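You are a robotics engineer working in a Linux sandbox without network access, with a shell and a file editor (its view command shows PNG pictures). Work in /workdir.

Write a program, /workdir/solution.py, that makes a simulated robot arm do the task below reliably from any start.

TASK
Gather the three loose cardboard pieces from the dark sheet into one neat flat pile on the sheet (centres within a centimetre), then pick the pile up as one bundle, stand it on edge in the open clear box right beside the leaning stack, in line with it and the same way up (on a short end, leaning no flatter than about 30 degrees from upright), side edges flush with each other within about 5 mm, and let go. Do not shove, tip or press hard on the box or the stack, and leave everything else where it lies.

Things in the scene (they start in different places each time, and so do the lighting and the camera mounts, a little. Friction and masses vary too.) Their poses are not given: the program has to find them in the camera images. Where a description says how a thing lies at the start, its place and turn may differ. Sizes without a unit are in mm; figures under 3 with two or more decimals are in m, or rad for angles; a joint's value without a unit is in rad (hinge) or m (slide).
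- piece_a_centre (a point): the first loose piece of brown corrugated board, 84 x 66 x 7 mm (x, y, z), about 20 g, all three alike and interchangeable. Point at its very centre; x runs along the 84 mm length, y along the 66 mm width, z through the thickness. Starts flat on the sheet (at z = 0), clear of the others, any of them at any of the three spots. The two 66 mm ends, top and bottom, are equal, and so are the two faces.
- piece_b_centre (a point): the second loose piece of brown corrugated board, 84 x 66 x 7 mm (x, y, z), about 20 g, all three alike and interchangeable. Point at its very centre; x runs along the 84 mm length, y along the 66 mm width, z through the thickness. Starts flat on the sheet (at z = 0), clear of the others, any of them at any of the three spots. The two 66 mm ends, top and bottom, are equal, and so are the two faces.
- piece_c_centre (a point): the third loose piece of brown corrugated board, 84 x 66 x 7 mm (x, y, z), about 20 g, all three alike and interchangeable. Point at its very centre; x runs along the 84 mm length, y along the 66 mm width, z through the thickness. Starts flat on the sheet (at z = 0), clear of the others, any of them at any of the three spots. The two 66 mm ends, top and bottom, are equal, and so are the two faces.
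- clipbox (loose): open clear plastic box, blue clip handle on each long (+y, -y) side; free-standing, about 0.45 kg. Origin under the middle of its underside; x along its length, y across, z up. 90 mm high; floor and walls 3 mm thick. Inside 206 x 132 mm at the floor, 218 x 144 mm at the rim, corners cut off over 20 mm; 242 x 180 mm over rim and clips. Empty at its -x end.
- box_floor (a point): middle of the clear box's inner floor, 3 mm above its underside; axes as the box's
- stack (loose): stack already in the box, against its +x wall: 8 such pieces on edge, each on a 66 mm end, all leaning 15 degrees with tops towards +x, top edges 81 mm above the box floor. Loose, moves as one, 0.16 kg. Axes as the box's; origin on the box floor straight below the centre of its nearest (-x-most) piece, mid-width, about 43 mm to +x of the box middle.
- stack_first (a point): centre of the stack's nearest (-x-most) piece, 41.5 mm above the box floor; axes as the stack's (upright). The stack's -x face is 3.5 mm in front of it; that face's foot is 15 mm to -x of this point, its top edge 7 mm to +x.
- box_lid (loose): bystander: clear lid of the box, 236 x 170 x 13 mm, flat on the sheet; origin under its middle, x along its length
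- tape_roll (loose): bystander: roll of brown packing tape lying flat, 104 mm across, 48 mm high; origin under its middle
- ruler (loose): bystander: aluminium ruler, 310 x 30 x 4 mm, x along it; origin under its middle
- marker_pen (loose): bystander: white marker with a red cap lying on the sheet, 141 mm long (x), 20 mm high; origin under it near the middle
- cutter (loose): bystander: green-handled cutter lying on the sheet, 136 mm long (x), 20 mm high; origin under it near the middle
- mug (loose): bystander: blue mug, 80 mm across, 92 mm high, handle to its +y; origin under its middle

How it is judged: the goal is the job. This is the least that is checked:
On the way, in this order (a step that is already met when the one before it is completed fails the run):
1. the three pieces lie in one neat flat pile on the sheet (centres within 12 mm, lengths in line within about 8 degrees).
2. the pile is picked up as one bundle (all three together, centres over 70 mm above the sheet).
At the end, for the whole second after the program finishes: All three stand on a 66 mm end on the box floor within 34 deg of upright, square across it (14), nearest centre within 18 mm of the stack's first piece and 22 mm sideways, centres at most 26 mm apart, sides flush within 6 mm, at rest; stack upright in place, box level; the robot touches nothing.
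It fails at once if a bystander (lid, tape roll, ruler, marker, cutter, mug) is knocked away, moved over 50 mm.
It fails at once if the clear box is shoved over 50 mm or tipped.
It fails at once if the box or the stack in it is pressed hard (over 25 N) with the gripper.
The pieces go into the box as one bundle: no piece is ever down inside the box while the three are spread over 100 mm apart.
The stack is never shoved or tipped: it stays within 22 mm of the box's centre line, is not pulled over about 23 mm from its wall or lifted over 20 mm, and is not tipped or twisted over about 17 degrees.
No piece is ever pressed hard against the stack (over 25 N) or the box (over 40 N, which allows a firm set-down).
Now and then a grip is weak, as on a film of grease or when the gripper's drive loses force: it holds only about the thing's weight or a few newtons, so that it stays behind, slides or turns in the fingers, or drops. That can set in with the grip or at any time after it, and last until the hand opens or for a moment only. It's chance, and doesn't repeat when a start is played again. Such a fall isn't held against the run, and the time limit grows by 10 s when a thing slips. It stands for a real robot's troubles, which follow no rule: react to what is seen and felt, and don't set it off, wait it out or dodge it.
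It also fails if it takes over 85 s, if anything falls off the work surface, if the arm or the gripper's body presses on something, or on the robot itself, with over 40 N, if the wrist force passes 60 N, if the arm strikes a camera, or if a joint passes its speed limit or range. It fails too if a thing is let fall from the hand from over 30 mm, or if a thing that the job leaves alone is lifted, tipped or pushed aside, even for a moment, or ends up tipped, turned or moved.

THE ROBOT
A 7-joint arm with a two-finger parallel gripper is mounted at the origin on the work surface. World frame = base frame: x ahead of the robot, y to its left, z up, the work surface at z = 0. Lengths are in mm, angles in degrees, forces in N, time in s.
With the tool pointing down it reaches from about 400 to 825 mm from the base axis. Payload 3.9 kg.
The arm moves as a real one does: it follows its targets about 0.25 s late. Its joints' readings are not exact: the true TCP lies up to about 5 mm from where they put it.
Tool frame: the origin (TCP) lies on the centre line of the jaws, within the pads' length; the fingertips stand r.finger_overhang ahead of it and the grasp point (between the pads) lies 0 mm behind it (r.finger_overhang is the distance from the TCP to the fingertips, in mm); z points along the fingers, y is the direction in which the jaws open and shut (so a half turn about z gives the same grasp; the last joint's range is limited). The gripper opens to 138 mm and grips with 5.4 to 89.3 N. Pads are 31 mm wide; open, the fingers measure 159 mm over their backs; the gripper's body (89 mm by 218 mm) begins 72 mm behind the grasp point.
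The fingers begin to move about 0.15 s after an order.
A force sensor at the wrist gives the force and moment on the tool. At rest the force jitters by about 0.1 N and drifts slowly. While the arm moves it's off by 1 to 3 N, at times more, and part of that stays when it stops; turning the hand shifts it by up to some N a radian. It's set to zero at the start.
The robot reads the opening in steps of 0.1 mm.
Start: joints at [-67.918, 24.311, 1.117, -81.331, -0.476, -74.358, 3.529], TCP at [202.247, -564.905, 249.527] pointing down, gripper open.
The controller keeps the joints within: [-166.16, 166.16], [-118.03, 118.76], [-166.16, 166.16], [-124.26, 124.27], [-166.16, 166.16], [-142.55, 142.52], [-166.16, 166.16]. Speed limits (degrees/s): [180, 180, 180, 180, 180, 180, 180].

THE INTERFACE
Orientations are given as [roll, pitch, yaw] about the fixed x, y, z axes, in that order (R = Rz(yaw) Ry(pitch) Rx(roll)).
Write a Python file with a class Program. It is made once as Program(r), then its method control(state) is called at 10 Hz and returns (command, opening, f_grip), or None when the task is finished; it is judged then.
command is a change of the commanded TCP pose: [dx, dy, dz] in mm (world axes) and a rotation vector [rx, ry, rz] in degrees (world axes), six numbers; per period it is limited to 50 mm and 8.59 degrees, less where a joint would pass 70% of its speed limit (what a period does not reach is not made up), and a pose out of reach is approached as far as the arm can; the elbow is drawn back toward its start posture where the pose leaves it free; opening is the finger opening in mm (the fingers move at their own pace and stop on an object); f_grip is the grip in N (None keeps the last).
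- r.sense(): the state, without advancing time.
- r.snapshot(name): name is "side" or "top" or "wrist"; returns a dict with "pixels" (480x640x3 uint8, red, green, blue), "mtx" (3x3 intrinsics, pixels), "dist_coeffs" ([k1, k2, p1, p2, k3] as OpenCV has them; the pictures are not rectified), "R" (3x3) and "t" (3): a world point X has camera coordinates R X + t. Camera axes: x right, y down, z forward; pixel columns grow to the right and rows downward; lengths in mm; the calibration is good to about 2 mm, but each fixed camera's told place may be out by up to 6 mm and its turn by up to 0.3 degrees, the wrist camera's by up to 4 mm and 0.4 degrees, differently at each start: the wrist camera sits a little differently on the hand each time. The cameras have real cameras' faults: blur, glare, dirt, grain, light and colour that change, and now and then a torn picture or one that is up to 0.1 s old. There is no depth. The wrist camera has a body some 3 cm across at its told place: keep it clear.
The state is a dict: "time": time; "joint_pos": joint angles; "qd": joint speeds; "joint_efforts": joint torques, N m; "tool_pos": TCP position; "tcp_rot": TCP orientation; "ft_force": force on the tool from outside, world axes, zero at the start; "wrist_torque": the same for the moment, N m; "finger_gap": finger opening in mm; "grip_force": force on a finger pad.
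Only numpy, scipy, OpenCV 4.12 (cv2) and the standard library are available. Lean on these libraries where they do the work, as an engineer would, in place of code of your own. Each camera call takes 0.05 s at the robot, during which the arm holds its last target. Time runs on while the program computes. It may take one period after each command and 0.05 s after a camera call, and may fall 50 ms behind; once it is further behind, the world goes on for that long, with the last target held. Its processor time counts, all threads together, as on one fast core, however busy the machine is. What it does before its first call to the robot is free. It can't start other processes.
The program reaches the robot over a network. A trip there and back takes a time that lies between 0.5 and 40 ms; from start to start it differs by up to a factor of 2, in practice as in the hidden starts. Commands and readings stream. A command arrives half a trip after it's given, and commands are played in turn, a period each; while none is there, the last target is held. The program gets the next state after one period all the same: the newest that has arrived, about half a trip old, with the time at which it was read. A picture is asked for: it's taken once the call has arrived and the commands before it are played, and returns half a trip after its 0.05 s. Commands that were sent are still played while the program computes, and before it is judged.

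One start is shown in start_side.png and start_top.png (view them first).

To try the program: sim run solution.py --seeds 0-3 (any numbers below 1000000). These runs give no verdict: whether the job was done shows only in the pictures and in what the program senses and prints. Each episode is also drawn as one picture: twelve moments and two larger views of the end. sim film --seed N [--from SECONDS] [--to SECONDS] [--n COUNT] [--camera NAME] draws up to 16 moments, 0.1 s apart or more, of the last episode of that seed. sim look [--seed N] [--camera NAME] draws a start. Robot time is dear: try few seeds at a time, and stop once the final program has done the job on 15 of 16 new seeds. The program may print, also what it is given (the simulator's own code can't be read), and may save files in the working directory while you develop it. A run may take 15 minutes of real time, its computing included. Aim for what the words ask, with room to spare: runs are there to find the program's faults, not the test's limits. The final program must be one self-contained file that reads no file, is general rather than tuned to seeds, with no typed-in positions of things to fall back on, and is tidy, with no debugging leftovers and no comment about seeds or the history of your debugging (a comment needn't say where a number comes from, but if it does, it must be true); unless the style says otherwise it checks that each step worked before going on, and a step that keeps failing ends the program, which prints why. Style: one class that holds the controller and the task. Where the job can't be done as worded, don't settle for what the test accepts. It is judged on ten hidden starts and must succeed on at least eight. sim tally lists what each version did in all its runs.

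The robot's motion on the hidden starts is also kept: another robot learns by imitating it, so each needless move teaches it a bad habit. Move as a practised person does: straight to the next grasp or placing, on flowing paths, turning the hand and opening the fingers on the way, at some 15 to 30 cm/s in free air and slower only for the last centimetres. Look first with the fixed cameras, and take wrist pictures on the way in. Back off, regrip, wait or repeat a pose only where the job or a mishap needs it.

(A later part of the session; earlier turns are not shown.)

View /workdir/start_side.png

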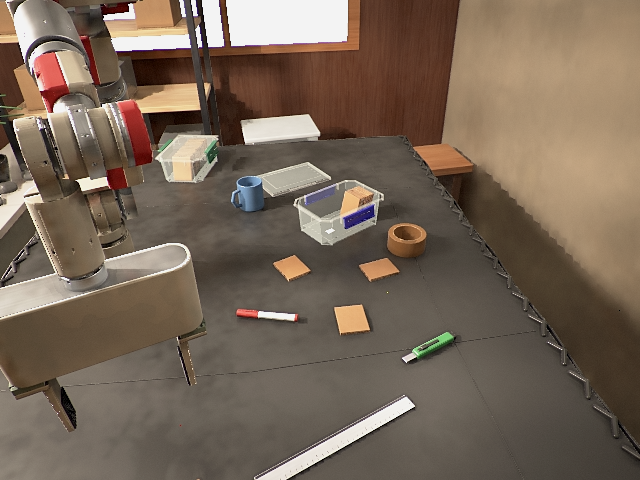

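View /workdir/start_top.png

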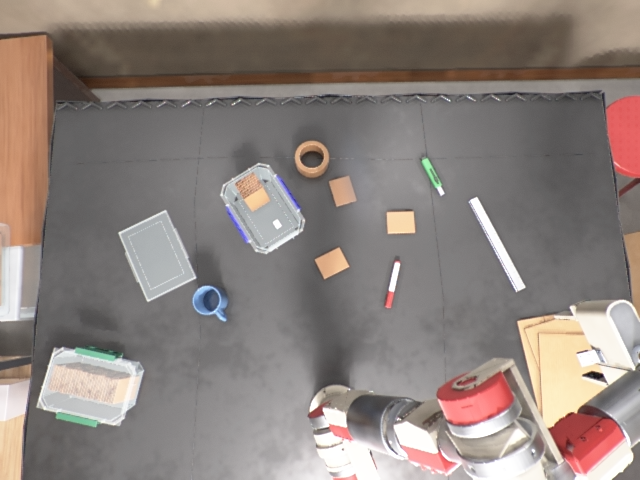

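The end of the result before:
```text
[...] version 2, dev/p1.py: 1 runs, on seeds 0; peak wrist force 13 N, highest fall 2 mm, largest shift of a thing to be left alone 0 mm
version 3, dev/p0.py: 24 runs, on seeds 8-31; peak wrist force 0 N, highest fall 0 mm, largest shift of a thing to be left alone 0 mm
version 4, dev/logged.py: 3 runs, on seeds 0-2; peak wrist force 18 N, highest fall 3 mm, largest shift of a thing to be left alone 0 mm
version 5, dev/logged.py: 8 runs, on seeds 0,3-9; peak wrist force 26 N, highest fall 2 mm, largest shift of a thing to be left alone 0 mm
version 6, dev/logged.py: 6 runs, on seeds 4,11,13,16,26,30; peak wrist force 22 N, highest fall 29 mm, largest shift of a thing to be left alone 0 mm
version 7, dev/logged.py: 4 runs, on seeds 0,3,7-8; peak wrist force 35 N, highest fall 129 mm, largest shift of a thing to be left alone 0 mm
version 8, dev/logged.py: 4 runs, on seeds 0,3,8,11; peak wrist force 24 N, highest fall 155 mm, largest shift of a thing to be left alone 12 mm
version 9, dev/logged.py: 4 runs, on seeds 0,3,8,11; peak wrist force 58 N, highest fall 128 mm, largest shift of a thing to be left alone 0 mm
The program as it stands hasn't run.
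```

```bash
cd /workdir && sed -n 797,806p solution.py; echo ......; sed -n 1100,1160p solution.py
```

```bash
cd /workdir && python3 - <<'E'
import pickle,numpy as np
np.set_printoptions(precision=1,suppress=True,linewidth=200)
for i in (1861,9488,3169,4593):
    L,P=pickle.load(open(f'data/r{i}.pkl','rb'))
    f=np.array([np.linalg.norm(s['ft_force']) for s,*_ in L]);t=np.array([s['time'] for s,*_ in L])
    print(i,'peak',f.max(),t[f.argmax()], 'times>15',t[f>15])
    was=False
    for k,(s,q,op,ld) in enumerate(L):
        if ld and not was:
            print('  grip at %.1f'%s['time'],np.array([L[j][0]['grip_force'] for j in range(k-3,min(k+8,len(L)))]))
        was=ld
E
```

```text

    def choose_bundle_grip(self):
        """A box near the base needs a more upright hand: tilt the grip, then lean the bundle."""
        for tilt in range(BUNDLE_TILTS[0], BUNDLE_TILTS[1] + 10):
            self.bundle_tilt = min(tilt, BUNDLE_TILTS[1])
            self.lean = LEAN + tilt - self.bundle_tilt
            if self.strain(self.standing_pose(self.usual_grip()) - [0, 0, 6, 0, 0]) == 0:
                return

    def usual_grip(self):
......
        return (spot[4], spot[5]) == (LENGTH, WIDTH)

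    def square_up(self, spots):
        """Push the last heap into a neat pile by closing the fingers across it, then along it."""
        heap = spots[0]
        if heap[4:].max() > WIDEST - 8:
            raise InterruptedError("the heap is too wide for the fingers")
        for turns, size, axis in (((0, 180), 5, 1), ((90, 270), 4, 0)):
            if size == 5 and heap[5] < WIDTH + 12:
                continue
            yield from self.straddle(spots, 0, self.easiest_turn(spots, 0, turns))
            heap[size] = yield from self.close()
            direction = self.frame(yaw=heap[2])[:2, axis]
            heap[:2] += direction * (direction @ (self.state["tool_pos"][:2] - heap[:2]))
            yield from self.let_go(PLAYS[-1])
        if heap[5] > heap[4]:
            heap[2], heap[4], heap[5] = heap[2] + 90, heap[5], heap[4]
        if abs(heap[4] - LENGTH) > 4 or not -4 < heap[5] - WIDTH < 12:
            raise InterruptedError("the heap has not closed up into a pile")

    # ---------------------------------------------------------------- the whole job

    def gather(self, spots):
        """Make one neat pile where the tilted hand can get at it."""
        for _ in range(3):
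            if self.disturbed and self.tangled(spots):
                yield from self.untangle(spots)
        while len(spots) > 1:
            yield from self.move_spot(spots, *self.plan(spots))
        if min(self.stance(spots, 0, turn, self.bundle_tilt)[1] for turn in (0, 180)) > NO_ROOM:
            spots.append(self.free_place(spots))
            yield from self.move_spot(spots, *self.plan(spots, [(0, 1)]))
        if self.disturbed:
            if not (yield from self.inspect(spots, 0)):
                yield from self.take_stock(spots)
                if len(spots) > 1:
                    raise InterruptedError("the pieces are not all together")
                spots[0][4:] = np.minimum(spots[0][4:] + 12, WIDEST - 10)
            if not self.is_neat(spots[0]):
                yield from self.square_up(spots)
            self.disturbed = False

    def run(self):
        spots = self.survey()
        self.choose_bundle_grip()
        for _ in range(TRIES):
            try:
                yield from self.gather(spots)
                yield from self.stand_bundle(spots, self.plan(spots)[1])
            except InterruptedError as mishap:
                print(f"Mishap: {mishap}.")
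                self.halt()
            if self.in_box(self.goal) and (yield from self.finish_in_box()):
                print("The bundle stands beside the stack.")
                return
            yield from self.take_stock(spots)
        raise RuntimeError(f"the job has gone wrong {TRIES} times")
```

```text
1861 peak 19.216277886336684 34.475 times>15 [34.5 34.7]
  grip at 5.0 [ 3.6 62.1 63.  38.   4.2  2.5  0.   0.   0.   0.   0. ]
  grip at 6.8 [ 3.4 62.1 61.  60.5 60.  60.  60.  60.  60.  60.  60. ]
  grip at 12.6 [ 6.2 63.4 64.6 64.6 64.6 61.7 60.  60.  60.  60.  60. ]
  grip at 30.9 [ 7.2  6.7 57.9 58.1 58.1 57.6 56.8 56.8 56.8 56.8 56.8]
  grip at 39.5 [ 5.2  4.5 62.9 62.8 62.5 60.4 59.2 59.2 59.2 59.2 59.2]
  grip at 53.9 [ 3.4  4.  60.  60.  60.  60.3 59.8 59.8 59.8 59.8 59.8]
9488 peak 20.979743158260202 51.5667 times>15 [50.8 50.9 51.5 51.6]
  grip at 4.9 [ 6.7 62.3 61.7 62.7 64.  60.1 60.  60.  60.  60.  60. ]
  grip at 10.2 [ 3.8 62.2 60.6 61.3 61.5 62.  60.  60.  60.  60.  60. ]
  grip at 17.4 [ 2.  61.4 62.7 61.5 60.9 61.  59.9 59.9 59.9 59.9 59.9]
  grip at 27.7 [ 5.3 61.8 61.4 36.1 25.5 23.  25.  25.  25.  25.  25. ]
  grip at 38.0 [ 3.4 62.9 63.5 63.1 63.1 60.6 60.  60.  59.9 59.9 59.9]
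  grip at 55.9 [ 4.6 60.9 62.2 24.4  8.1  6.9  4.9  3.6  3.9  4.9  5.3]
  grip at 57.0 [ 2.8 60.2 64.7 65.1 65.1 64.5 59.8 59.8 59.8 59.8 59.8]
3169 peak 57.19045642608891 22.5583 times>15 [ 4.8  4.9  5.  17.6 22.5 22.6 22.7 22.8 39.7 39.8 39.9 40.  40.1]
  grip at 5.2 [ 7.7 62.6 61.3 61.7 61.2 60.8 60.  60.  60.  60.  60. ]
  grip at 9.9 [ 6.4 63.5 61.2 61.5 62.  60.5 60.  60.  60.  60.  60. ]
  grip at 18.1 [ 6.6 63.1 63.2 62.1 61.5 59.9 59.9 59.9 59.9 59.9 59.9]
  grip at 29.5 [ 3.8 62.6 64.  64.  64.  61.9 60.  60.  60.  60.  60. ]
  grip at 40.0 [ 8.1 64.2 61.8 61.2 60.5 60.  60.  60.  60.  60.  60. ]
  grip at 49.3 [ 4.3 61.9 60.7 27.5  2.8  2.2  0.9  0.   0.   0.   0. ]
  grip at 51.3 [ 5.5 62.3 60.9 60.9 60.8 60.4 60.  60.  60.  60.  60. ]
4593 peak 11.772952784138251 15.1583 times>15 []
  grip at 5.1 [ 3.9 60.2 60.4 61.1 61.9 60.1 60.  60.  60.  60.  60. ]
  grip at 11.8 [ 3.2 59.8 60.  60.5 60.6 60.  60.  60.  60.  60.  60. ]
  grip at 18.1 [ 1.7 60.9 61.3 60.2 60.5 59.9 59.9 59.9 59.9  3.8  1.6]
  grip at 29.9 [ 4.4 60.6 63.9 63.9 63.7 62.2 60.  60.  60.  60.  60. ]
  grip at 38.6 [ 2.6 59.  59.4 16.1  2.2  1.7  2.8  0.   0.   0.   0. ]
  grip at 40.5 [ 2.9 59.9 59.8 60.1 60.9 60.9 60.  60.  60.  60.  60. ]
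```

```bash
cd /workdir && python3 -m dev.tr 3169 19.5 24 | cut -c1-150; sim film --seed 8 --from 19 --to 24 --n 12
```

```text
19.52 [ 408.3 -334.4   71.5   44.4    0. ] [13.6 79.4  0.4] [-180.     0.    26.3] [ 4.1  1.  -0.3] 50 83.5 59.9 [ -31.4   23.4    5.3 -112.    -3.   
19.62 [ 405.9 -347.6   71.5   47.5    0. ] [11.  67.3  0.4] [-180.     0.    32.2] [1.3 2.5 0.1] 50 83.5 59.9 [ -34.9   24.1    6.2 -110.7   -3.5  -45
19.72 [ 404.4 -355.7   71.5   49.4    0. ] [ 6.9 51.3  0.3] [-180.     0.    37.1] [2.9 1.8 1.3] 50 83.5 59.9 [ -38.1   24.9    7.  -109.5   -4.1  -45
19.82 [ 403.9 -358.5   71.5   50.     0. ] [ 0.5 32.   0.4] [-180.     0.2   41.1] [2.  0.3 0.5] 50 83.5 59.9 [ -40.7   25.5    7.3 -108.3   -4.5  -46
19.92 [ 404.  -358.3   70.7   50.     0. ] [-4.4 15.7  1.2] [-180.     0.3   44.3] [2.9 0.7 0.2] 50 83.5 59.9 [ -42.5   26.1    7.5 -107.4   -4.8  -46
20.02 [ 404.5 -357.8   68.3   50.     0. ] [-7.1  5.3  3.7] [-180.     0.2   46.6] [ 3.5  0.9 -0.2] 50 83.5 59.9 [ -43.6   26.5    7.7 -106.7   -5.   
20.18 [ 405.2 -357.1   64.3   50.     0. ] [-8.  -1.9  7.1] [-179.9    0.2   48.5] [ 2.6  1.1 -0.2] 50 83.5 59.9 [ -44.2   26.9    7.7 -106.    -5.   
20.33 [ 406.2 -356.1   59.2   50.     0. ] [-4.  -1.5 10.6] [-179.9   -0.    49.7] [2.9 0.4 0.2] 50 83.5 59.9 [ -44.1   27.2    8.1 -105.7   -5.   -47
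20.50 [ 407.3 -354.9   53.1   50.     0. ] [ 0.4  1.6 13.4] [-179.9   -0.1   50.6] [2.5 1.7 0. ] 50 83.5 59.9 [ -43.4   27.6    8.  -105.7   -4.9  -47
20.66 [ 408.6 -353.6   46.5   50.     0. ] [ 1.1  0.6 16.3] [180.   -0.1  50.6] [ 3.2  1.9 -0.3] 50 83.5 59.9 [ -42.9   28.     7.5 -105.7   -4.7  -46
20.76 [ 409.8 -352.2   39.6   50.     0. ] [-1.1 -3.4 20.4] [179.9  -0.   50.2] [ 2.3  1.5 -0.2] 50 83.5 59.9 [ -42.8   28.3    7.1 -105.7   -4.7  -46
20.86 [ 411.1 -350.9   32.9   50.     0. ] [-2.1 -7.  23. ] [179.7  -0.   50. ] [ 2.9  1.6 -0.1] 50 83.5 59.9 [ -42.7   28.8    6.8 -105.6   -4.5  -45
20.96 [ 412.2 -349.7   26.8   50.     0. ] [-3.1 -9.5 23.6] [179.6  -0.   49.7] [3.5 0.7 0.2] 50 83.5 59.9 [ -42.6   29.3    6.4 -105.8   -4.4  -44.8 
21.06 [ 413.2 -348.7   21.7   50.     0. ] [-4.6 -7.5 21.6] [179.9  -0.   49.7] [2.3 2.  0.1] 50 83.5 59.9 [ -42.    29.9    6.1 -106.1   -4.3  -44.2 
21.16 [ 413.9 -348.    17.8   50.     0. ] [-3.6 -4.6 18.6] [-179.9   -0.    49.9] [ 3.1  1.2 -0.2] 50 83.5 59.9 [ -41.4   30.5    5.7 -106.4   -4.2  
21.26 [ 414.4 -347.5   15.3   50.     0. ] [-2.1 -2.6 14.8] [-180.    -0.    50.1] [ 3.2  1.  -0.4] 50 83.5 59.9 [ -40.8   31.     5.4 -106.6   -4.1  
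21.36 [ 414.5 -347.3   14.5   50.     0. ] [-0.7 -0.8 10.3] [-180.    -0.    50.2] [ 2.7  1.8 -0.7] 50 83.5 59.9 [ -40.3   31.5    5.1 -106.8   -4.   
21.46 [ 414.5 -347.3   13.5   50.     0. ] [0.5 0.7 7. ] [-180.    -0.    50.2] [ 2.9  1.4 -0.5] 50 83.5 59.9 [ -39.9   31.9    4.8 -106.9   -3.8  -41
21.56 [ 414.5 -347.3   12.5   50.     0. ] [1.3 1.6 5.1] [-180.    -0.    50.2] [ 2.9  1.5 -0.2] 50 83.5 59.9 [ -39.6   32.2    4.5 -106.9   -3.6  -41
21.66 [ 414.5 -347.3   12.5   50.     0. ] [1.7 1.9 3.2] [-180.    -0.    50.2] [ 2.9  2.  -0.4] 50 83.5 59.9 [ -39.3   32.4    4.3 -106.9   -3.5  -40
21.76 [ 414.5 -347.3   12.5   50.     0. ] [0.8 0.9 1.9] [-180.     0.    50.1] [ 2.9  1.4 -0.3] 50 83.5 59.9 [ -39.3   32.6    4.  -106.9   -3.3  -40
21.86 [ 414.5 -347.3   11.5   50.     0. ] [0.1 0.4 1.9] [-180.    0.   50.] [ 2.7  1.3 -0.2] 50 83.5 59.9 [ -39.2   32.7    3.8 -106.9   -3.1  -40.5 
21.96 [ 414.5 -347.3   10.5   50.     0. ] [-0.3  0.3  2.2] [-180.    0.   50.] [ 2.9  1.2 -0. ] 50 83.5 59.9 [ -39.1   32.8    3.6 -106.9   -3.   -40
22.06 [ 414.5 -347.3    9.5   50.     0. ] [-0.7  0.3  2.6] [-179.9    0.    50. ] [3.  1.3 0. ] 50 83.5 59.9 [ -38.9   32.9    3.3 -106.9   -2.8  -40
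22.16 [ 414.5 -347.3   12.6   50.     0. ] [-0.8  0.4 -1. ] [-179.9    0.    50. ] [3.  1.2 2.7] 50 83.5 61.6 [ -38.8   32.9    3.1 -106.9   -2.6  -40
22.26 [ 414.5 -347.3   12.6   50.     0. ] [-0.8  0.4 -1.1] [-179.9    0.    50. ] [ 1.5  2.5 10.7] 109 83.5 65.6 [ -38.6   33.     2.9 -106.9   -2.5 
22.36 [ 414.5 -347.3   12.6   50.     0. ] [-0.8  0.4 -1.1] [-180.     0.    50.1] [2.  1.9 8.3] 109 83.5 64.5 [ -38.5   33.     2.7 -106.9   -2.3  -4
22.46 [ 414.5 -347.3   12.6   50.     0. ] [-2.5  1.7 -0.9] [-179.7    0.    50.1] [-2.2  7.4 19.8] 109 87.8 10.0 [ -38.3   32.9    2.6 -106.9   -2.2 
22.56 [ 414.5 -347.3   16.4   50.     0. ] [-8.9  6.9 -3.6] [-178.5    0.1   50.1] [-17.5  24.   48.9] 109 105.3 24.6 [ -38.2   32.8    2.3 -107.    -
22.66 [ 414.5 -347.3   27.5   50.     0. ] [-10.2   7.9 -14.4] [-178.3    0.1   50.1] [-17.6  23.9  48.9] 109 108.6 24.5 [ -38.    32.8    2.1 -107.  
22.76 [ 411.7 -350.4   45.    49.6    0. ] [ -7.4  11.2 -31.8] [-178.3    0.1   50.1] [-15.   20.5  40. ] 109 109.0 20.0 [ -37.9   32.8    2.  -107.  
22.86 [ 403.3 -359.5   67.4   48.3    0. ] [  1.5  19.9 -54.1] [-178.4    0.1   50. ] [-4.3  8.2  3.5] 109 109.2 1.7 [ -37.8   32.7    1.9 -107.    -1
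22.96 [ 390.3 -373.6   93.    46.3    0. ] [ 20.4  28.3 -72.9] [-179.5    0.    49.8] [ 4.7  0.2 -1.3] 109 109.4 0.0 [ -37.9   32.3    1.8 -106.4   -1
23.06 [ 373.8 -391.4  119.7   43.8    0. ] [ 34.4  44.5 -84.3] [-179.2   -0.    49.5] [ 3.1  3.3 -1.4] 109 109.5 0.0 [ -38.1   31.     1.6 -105.7   -1
23.16 [ 355.6 -411.1  145.2   41.     0. ] [ 47.4  55.5 -90.2] [-179.5    0.    48.5] [ 3.3  1.7 -0.1] 109 109.5 0.0 [ -38.8   29.5    1.2 -104.8   -0
23.26 [ 337.4 -430.8  167.7   38.2    0. ] [ 55.3  63.1 -89.8] [-179.5    0.    46.8] [3.3 2.8 0. ] 109 109.5 0.0 [ -40.    27.8    0.6 -103.5   -0.3 
23.36 [ 321.  -448.6  185.1   35.7    0. ] [ 58.2  64.8 -82.7] [-179.5    0.1   44.7] [ 3.4  0.7 -0.5] 109 109.5 0.0 [ -41.7   26.2   -0.2 -101.8    0
23.46 [ 308.  -462.7  196.2   33.7    0. ] [ 55.4  60.7 -69.4] [-179.5    0.1   42.1] [3.6 0.9 0.4] 109 109.5 0.0 [-43.6  24.9  -1.1 -99.8   0.5 -55.8
23.56 [ 299.6 -471.8  200.    32.4    0. ] [ 47.   51.1 -50.9] [-179.6    0.1   39.5] [3.  0.9 1.7] 109 109.5 0.0 [-45.6  23.9  -1.9 -97.7   0.8 -58.8
23.66 [ 296.8 -474.9  200.    32.     0. ] [ 33.4  36.5 -32.6] [-179.6    0.1   37. ] [3.6 0.9 1.2] 109 109.5 0.0 [-47.6  23.3  -2.7 -95.7   1.1 -61.4
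23.76 [ 296.8 -474.9  200.    32.     0. ] [ 17.1  20.4 -19.7] [-179.6    0.1   34.6] [4.1 0.  0.4] 109 109.5 0.0 [-49.6  23.1  -3.3 -94.1   1.4 -63.3
23.86 [ 297.7 -473.6  199.6   31.9    0. ] [  2.2   7.  -10.5] [-179.6    0.3   32.8] [ 1.  -0.7  0.2] 110 109.5 0.0 [-50.8  23.   -4.  -92.9   1.5 -6
picture: /workdir/pics/part_0_8.png
```

View /workdir/pics/part_0_8.png

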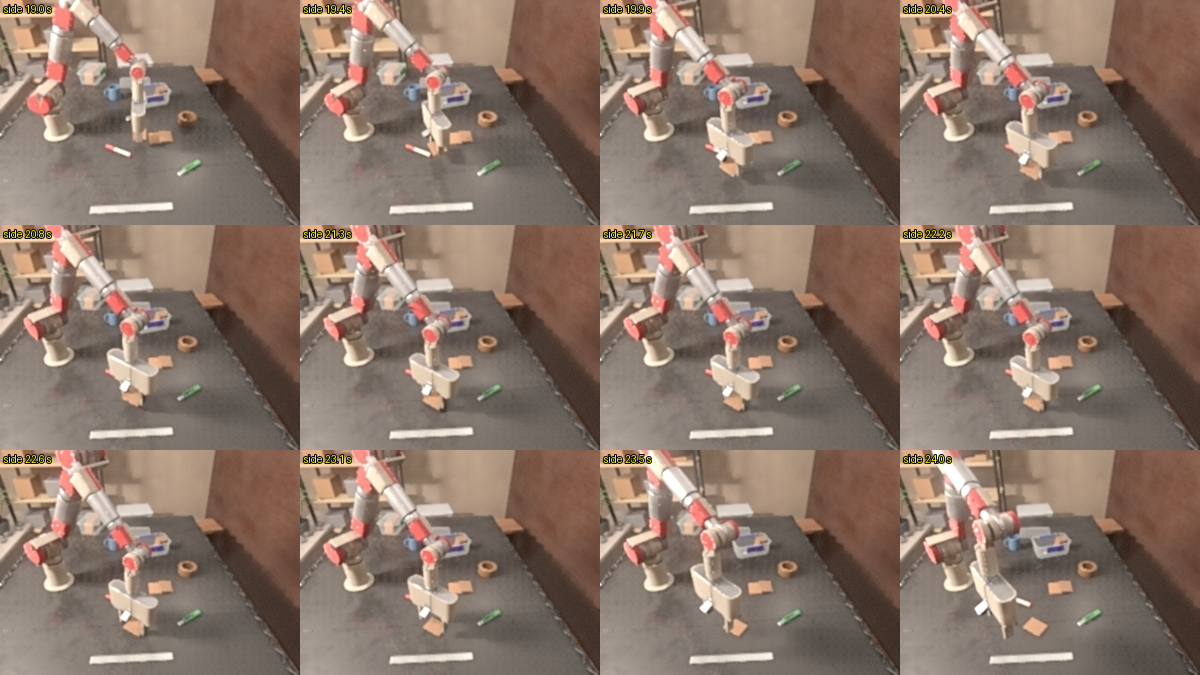

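```bash
cd /workdir && python3 - <<'E'
import pickle,numpy as np,glob
np.set_printoptions(precision=1,suppress=True,linewidth=220)
for f in glob.glob('data/r*.pkl'):
    L,P=pickle.load(open(f,'rb'))
    for k in range(3,len(L)-8):
        if L[k][2]==50 and L[k-1][2]!=50:
            fz=np.array([L[j][0]['ft_force'][2] for j in range(k-2,k+8)])
            dz=np.array([L[j][0]['tool_pos'][2]-L[k][0]['tool_pos'][2] for j in range(k-1,k+6)])
            print(f[5:10],'%.1f tilt %d'%(L[k][0]['time'],L[k][1][4]),fz-fz[0],dz,'%.1f'%(L[k][1][2]-L[k-1][1][2]))
E
```

```text
r3169 4.7 tilt 0 [ 0.   1.8  9.1 15.1 15.5 14.9 12.9 10.2  6.5  2.3] [ 0.1  0.  -0.1 -0.1 -0.1 -0.1 -0. ] 4.5
r3169 9.4 tilt 0 [ 0.   0.   4.4  9.3 12.4 11.1 11.4 12.1 12.3  4.2] [ 0.3  0.  -0.1 -0.1 -0.1 -0.1 -0.1] 5.1
r3169 17.6 tilt 0 [ 0.   0.3  2.7 15.5 12.6 11.3  9.3  6.7  4.5 -0.2] [ 0.9  0.  -0.2 -0.1 -0.1 -0.1 -0.1] 3.9
r3169 29.0 tilt 0 [ 0.  -0.2  4.8  9.7  7.2  7.5  6.7  7.   7.1  2.9] [ 0.7  0.  -0.1 -0.1 -0.1 -0.1 -0.1] 4.1
r3169 39.5 tilt 0 [ 0.   1.5  7.  13.  16.3 17.6 18.9 17.4 15.5  0.4] [ 0.1  0.  -0.  -0.1 -0.1 -0.1 -0.1] 4.9
r3169 48.8 tilt 48 [ 0.  -0.4  2.4  6.3  7.5  5.9  5.3  4.   3.8  3.9] [ 1.   0.  -0.2 -0.2 -0.2 -0.2 -0.1] 4.1
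r3169 50.8 tilt 48 [ 0.  -0.5  4.4 11.2  9.5  7.7  6.3  6.2  6.1  4.5] [ 1.1  0.  -0.2 -0.1 -0.1 -0.  -0. ] 5.8
r4593 4.6 tilt 0 [0.  0.3 5.  8.4 7.3 6.3 5.3 5.  3.9 1.6] [ 1.1  0.  -0.  -0.  -0.  -0.  -0. ] 3.6
r4593 11.3 tilt 20 [ 0.   1.4  4.6  7.9  6.2  4.1  4.   3.9  3.3 -1.3] [ 0.1  0.  -0.1 -0.  -0.   0.   0. ] 4.3
r4593 17.6 tilt 58 [0.  1.  2.6 5.8 3.8 3.9 4.4 2.9 3.8 2. ] [ 0.2  0.  -0.1 -0.1 -0.1 -0.  -0. ] 4.6
r4593 29.4 tilt 20 [ 0.   0.3  6.  10.2  8.8  8.8  9.7  9.1  9.1  5. ] [ 0.3  0.  -0.1 -0.1 -0.1 -0.1 -0.1] 4.4
r4593 38.1 tilt 58 [ 0.  -0.3  3.5  7.1  4.6  3.8  4.   3.7  3.6  3.2] [ 0.3  0.  -0.1 -0.1 -0.  -0.   0.1] 4.5
r4593 40.0 tilt 58 [0.  0.  4.3 7.9 6.6 5.6 5.3 4.9 4.9 3.5] [ 1.1  0.  -0.1 -0.1 -0.1 -0.1 -0. ] 6.0
r5877 3.9 tilt 0 [ 0.   0.  13.3 17.  13.3 12.9 11.4 10.7  9.7 -0.8] [ 0.1  0.  -0.  -0.  -0.   0.   0. ] 4.4
r5877 11.2 tilt 0 [0.  1.6 5.2 8.5 7.6 8.4 7.9 7.5 7.1 3.5] [ 0.1  0.  -0.  -0.  -0.  -0.  -0. ] 5.4
r5877 18.3 tilt 48 [0.  1.4 4.7 7.8 6.2 5.9 5.  5.4 5.7 3.8] [ 0.2  0.  -0.1 -0.1 -0.  -0.  -0. ] 5.9
r5877 28.0 tilt 0 [ 0.  -0.1  7.1  5.3  6.4  7.2  6.2  5.7  5.1 10. ] [ 1.3  0.  -0.  -0.1 -0.1 -0.1 -0.1] 3.9
r5877 32.6 tilt 0 [ 0.   1.6 11.1 18.8 23.5 20.3 16.5 17.2 16.9 18.4] [ 0.1  0.  -0.1 -0.1 -0.1 -0.1 -0.1] 4.9
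r5877 37.5 tilt 48 [ 0.   1.7  5.9  8.   4.5  1.8  0.7  0.1 -0.  -0.6] [ 0.3  0.  -0.1  0.   0.1  0.2  0.3] 4.2
r1861 4.5 tilt 0 [ 0.  -0.5  3.2  9.8  7.3  7.7  5.5  7.9  5.5  3.5] [ 1.2  0.  -0.1 -0.1 -0.1 -0.1 -0.1] 3.6
r1861 6.3 tilt 0 [ 0.  -0.3  6.8  7.3  6.5  4.   2.6  1.4  0.7 -1.4] [ 1.5  0.  -0.1 -0.  -0.  -0.   0. ] 5.0
r1861 12.1 tilt 0 [ 0.   0.2 11.7 14.7 12.7 12.7 12.1 12.4 12.1  3.3] [ 1.1  0.  -0.1 -0.1 -0.1 -0.1 -0.1] 7.1
r1861 30.4 tilt 0 [ 0.   1.5  9.9 13.6 14.  13.  12.5 12.3 12.1  1.1] [ 0.1  0.  -0.  -0.  -0.  -0.  -0. ] 4.8
r1861 39.0 tilt 0 [0.  0.  4.5 8.5 9.6 8.5 8.1 7.7 6.7 2.9] [ 0.5  0.  -0.1 -0.1 -0.1 -0.1 -0.1] 4.1
r1861 48.6 tilt 0 [ 0.   0.3  3.  11.5 10.4  9.   9.8 10.   9.8 13.3] [ 0.8  0.  -0.1 -0.1 -0.1 -0.1 -0.1] 3.8
r1861 53.4 tilt 48 [ 0.  -0.   2.9  7.4  6.3  6.4  6.8  6.5  6.3  4.7] [ 0.6  0.  -0.1 -0.1 -0.1 -0.1 -0.1] 3.9
r9488 4.4 tilt 0 [ 0.  -0.   5.8 14.2 13.5 12.5 11.5 11.   9.7  0.7] [ 0.2  0.  -0.1 -0.1 -0.1 -0.1 -0. ] 4.4
r9488 9.7 tilt 0 [ 0.  -0.1  5.4  9.   7.7  7.7  7.   6.8  6.6  3.8] [ 0.7  0.  -0.  -0.  -0.  -0.  -0. ] 4.2
r9488 16.9 tilt 48 [ 0.  -0.3  2.9  6.2  4.4  4.3  6.6  4.9  3.4  2.7] [ 0.3  0.  -0.1 -0.  -0.   0.1  0. ] 3.9
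r9488 27.2 tilt 20 [ 0.  -0.1  5.1 10.1  9.9  8.6  8.3  8.7  9.2  3.1] [ 0.6  0.  -0.1 -0.1 -0.1 -0.  -0.1] 4.2
r9488 37.5 tilt 0 [ 0.  -0.1  5.2  7.4  6.6  6.9  5.7  5.9  5.7  0.7] [ 1.3  0.  -0.1 -0.1 -0.1 -0.1 -0. ] 3.8
r9488 46.3 tilt 0 [ 0.  -0.3  4.7  9.5  8.3  8.   8.   8.2  7.4  7.2] [ 0.7  0.  -0.1 -0.1 -0.1 -0.  -0. ] 4.0
r9488 50.7 tilt 0 [ 0.  -0.1  8.8 14.8 15.2 13.1  8.5  4.1  5.   6.1] [ 0.2  0.  -0.1 -0.2 -0.2 -0.1 -0.1] 4.1
r9488 55.4 tilt 48 [ 0.   1.6  5.1  8.1  9.6 12.4 13.4 10.8 10.7  9.6] [ 0.2  0.  -0.1 -0.1 -0.2 -0.2 -0.1] 3.9
r9488 56.5 tilt 48 [ 0.   1.1  2.3  3.7 -0.6  0.7  4.4  3.6  5.4  0.7] [-0.1  0.   0.1 -0.1 -0.1 -0.1 -0.2] -2.4
r7459 5.5 tilt 0 [ 0.  -0.3  3.5 12.9 13.1 11.   7.5  2.4  0.6 -0.5] [ 0.9  0.  -0.2 -0.2 -0.2 -0.1 -0.1] 3.5
r7459 13.8 tilt 0 [ 0.  -0.   4.  10.   5.7  7.4  6.9  6.   5.4  0.6] [ 0.4  0.  -0.1 -0.2 -0.2 -0.2 -0.2] 3.2
r7459 21.2 tilt 48 [0.  1.6 4.2 6.4 4.  5.5 3.5 3.9 5.2 5.4] [ 0.2  0.  -0.2 -0.2 -0.1 -0.1 -0.1] 5.3
r8959 3.8 tilt 0 [ 0.  -0.  11.4 16.1 13.7 12.7 12.8 11.6 11.6  4. ] [ 0.1  0.  -0.  -0.  -0.  -0.  -0. ] 4.4
r8959 10.0 tilt 0 [ 0.   0.4  5.9 11.5  7.9  6.5  3.9  3.5  0.3 -1.8] [ 0.4  0.  -0.  -0.1 -0.  -0.  -0. ] 4.0
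r8959 18.5 tilt 56 [0.  2.2 5.5 9.  7.6 6.  5.5 5.2 5.4 1.5] [ 0.1  0.  -0.1 -0.1 -0.  -0.  -0. ] 5.1
r8805 5.6 tilt 0 [ 0.  -0.   3.7 13.6  6.4  5.9  5.7  5.1  4.6  0.7] [ 0.8  0.  -0.1 -0.1 -0.1 -0.1 -0.1] 3.6
r8805 13.3 tilt 0 [0.  0.1 3.1 8.2 8.5 8.4 8.  7.6 7.1 3.7] [ 0.5  0.  -0.1 -0.1 -0.1 -0.1 -0. ] 4.1
r8805 20.5 tilt 48 [ 0.  -0.2  3.   7.3  6.7  6.4  6.4  6.5  6.4  4.6] [ 0.3  0.  -0.1 -0.1 -0.1 -0.1 -0.1] 4.8
r5617 4.3 tilt 0 [ 0.  -0.1  6.4 12.9  9.   8.5  5.7  3.8  2.5 -0.3] [ 1.2  0.  -0.1 -0.1 -0.1 -0.1 -0.1] 3.5
r5617 9.4 tilt 0 [ 0.   1.2  5.5 11.7 10.2  9.1  9.3  7.   6.3  1.2] [ 0.1  0.  -0.1 -0.1 -0.1 -0.1 -0. ] 5.1
r5617 16.4 tilt 48 [0.  0.4 3.8 7.9 6.8 6.4 7.7 6.9 6.6 5. ] [ 0.2  0.  -0.2 -0.2 -0.2 -0.1 -0.1] 4.8
r5617 24.6 tilt 20 [ 0.   0.5  4.6 10.4  9.7  8.8  8.6  8.3  8.4  3.2] [ 0.8  0.  -0.1 -0.1 -0.1 -0.1 -0.1] 4.3
r5617 32.5 tilt 48 [0.  1.2 5.  9.2 8.4 8.2 8.1 7.4 7.4 6.1] [ 0.2  0.  -0.1 -0.1 -0.1 -0.  -0. ] 4.6
r1901 5.9 tilt 20 [0.  0.1 2.9 7.2 7.  7.2 7.4 7.2 7.3 4.2] [ 0.7  0.  -0.1 -0.1 -0.1 -0.1 -0.1] 4.0
r1901 11.9 tilt 20 [ 0.   0.2  6.9 12.9 12.3 10.3  9.5  9.7  8.7  0.3] [ 0.2  0.  -0.1 -0.1 -0.  -0.  -0. ] 3.6
r1901 20.3 tilt 48 [ 0.   0.8  6.4 10.5 10.8  9.9 10.1 10.3  9.4  6.3] [ 0.2  0.  -0.1 -0.1 -0.1 -0.1 -0.1] 4.6
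r1901 26.4 tilt 0 [ 0.   0.4  3.8 20.7 18.4 16.  11.3  6.7  2.4  3.8] [ 1.1  0.  -0.2 -0.2 -0.2 -0.1 -0.1] 4.3
r1901 31.4 tilt 48 [ 0.  -0.1  1.6  6.8  6.3  6.7  6.9  8.   8.9  7. ] [ 1.   0.  -0.1 -0.1 -0.1 -0.1 -0.1] 3.8
```

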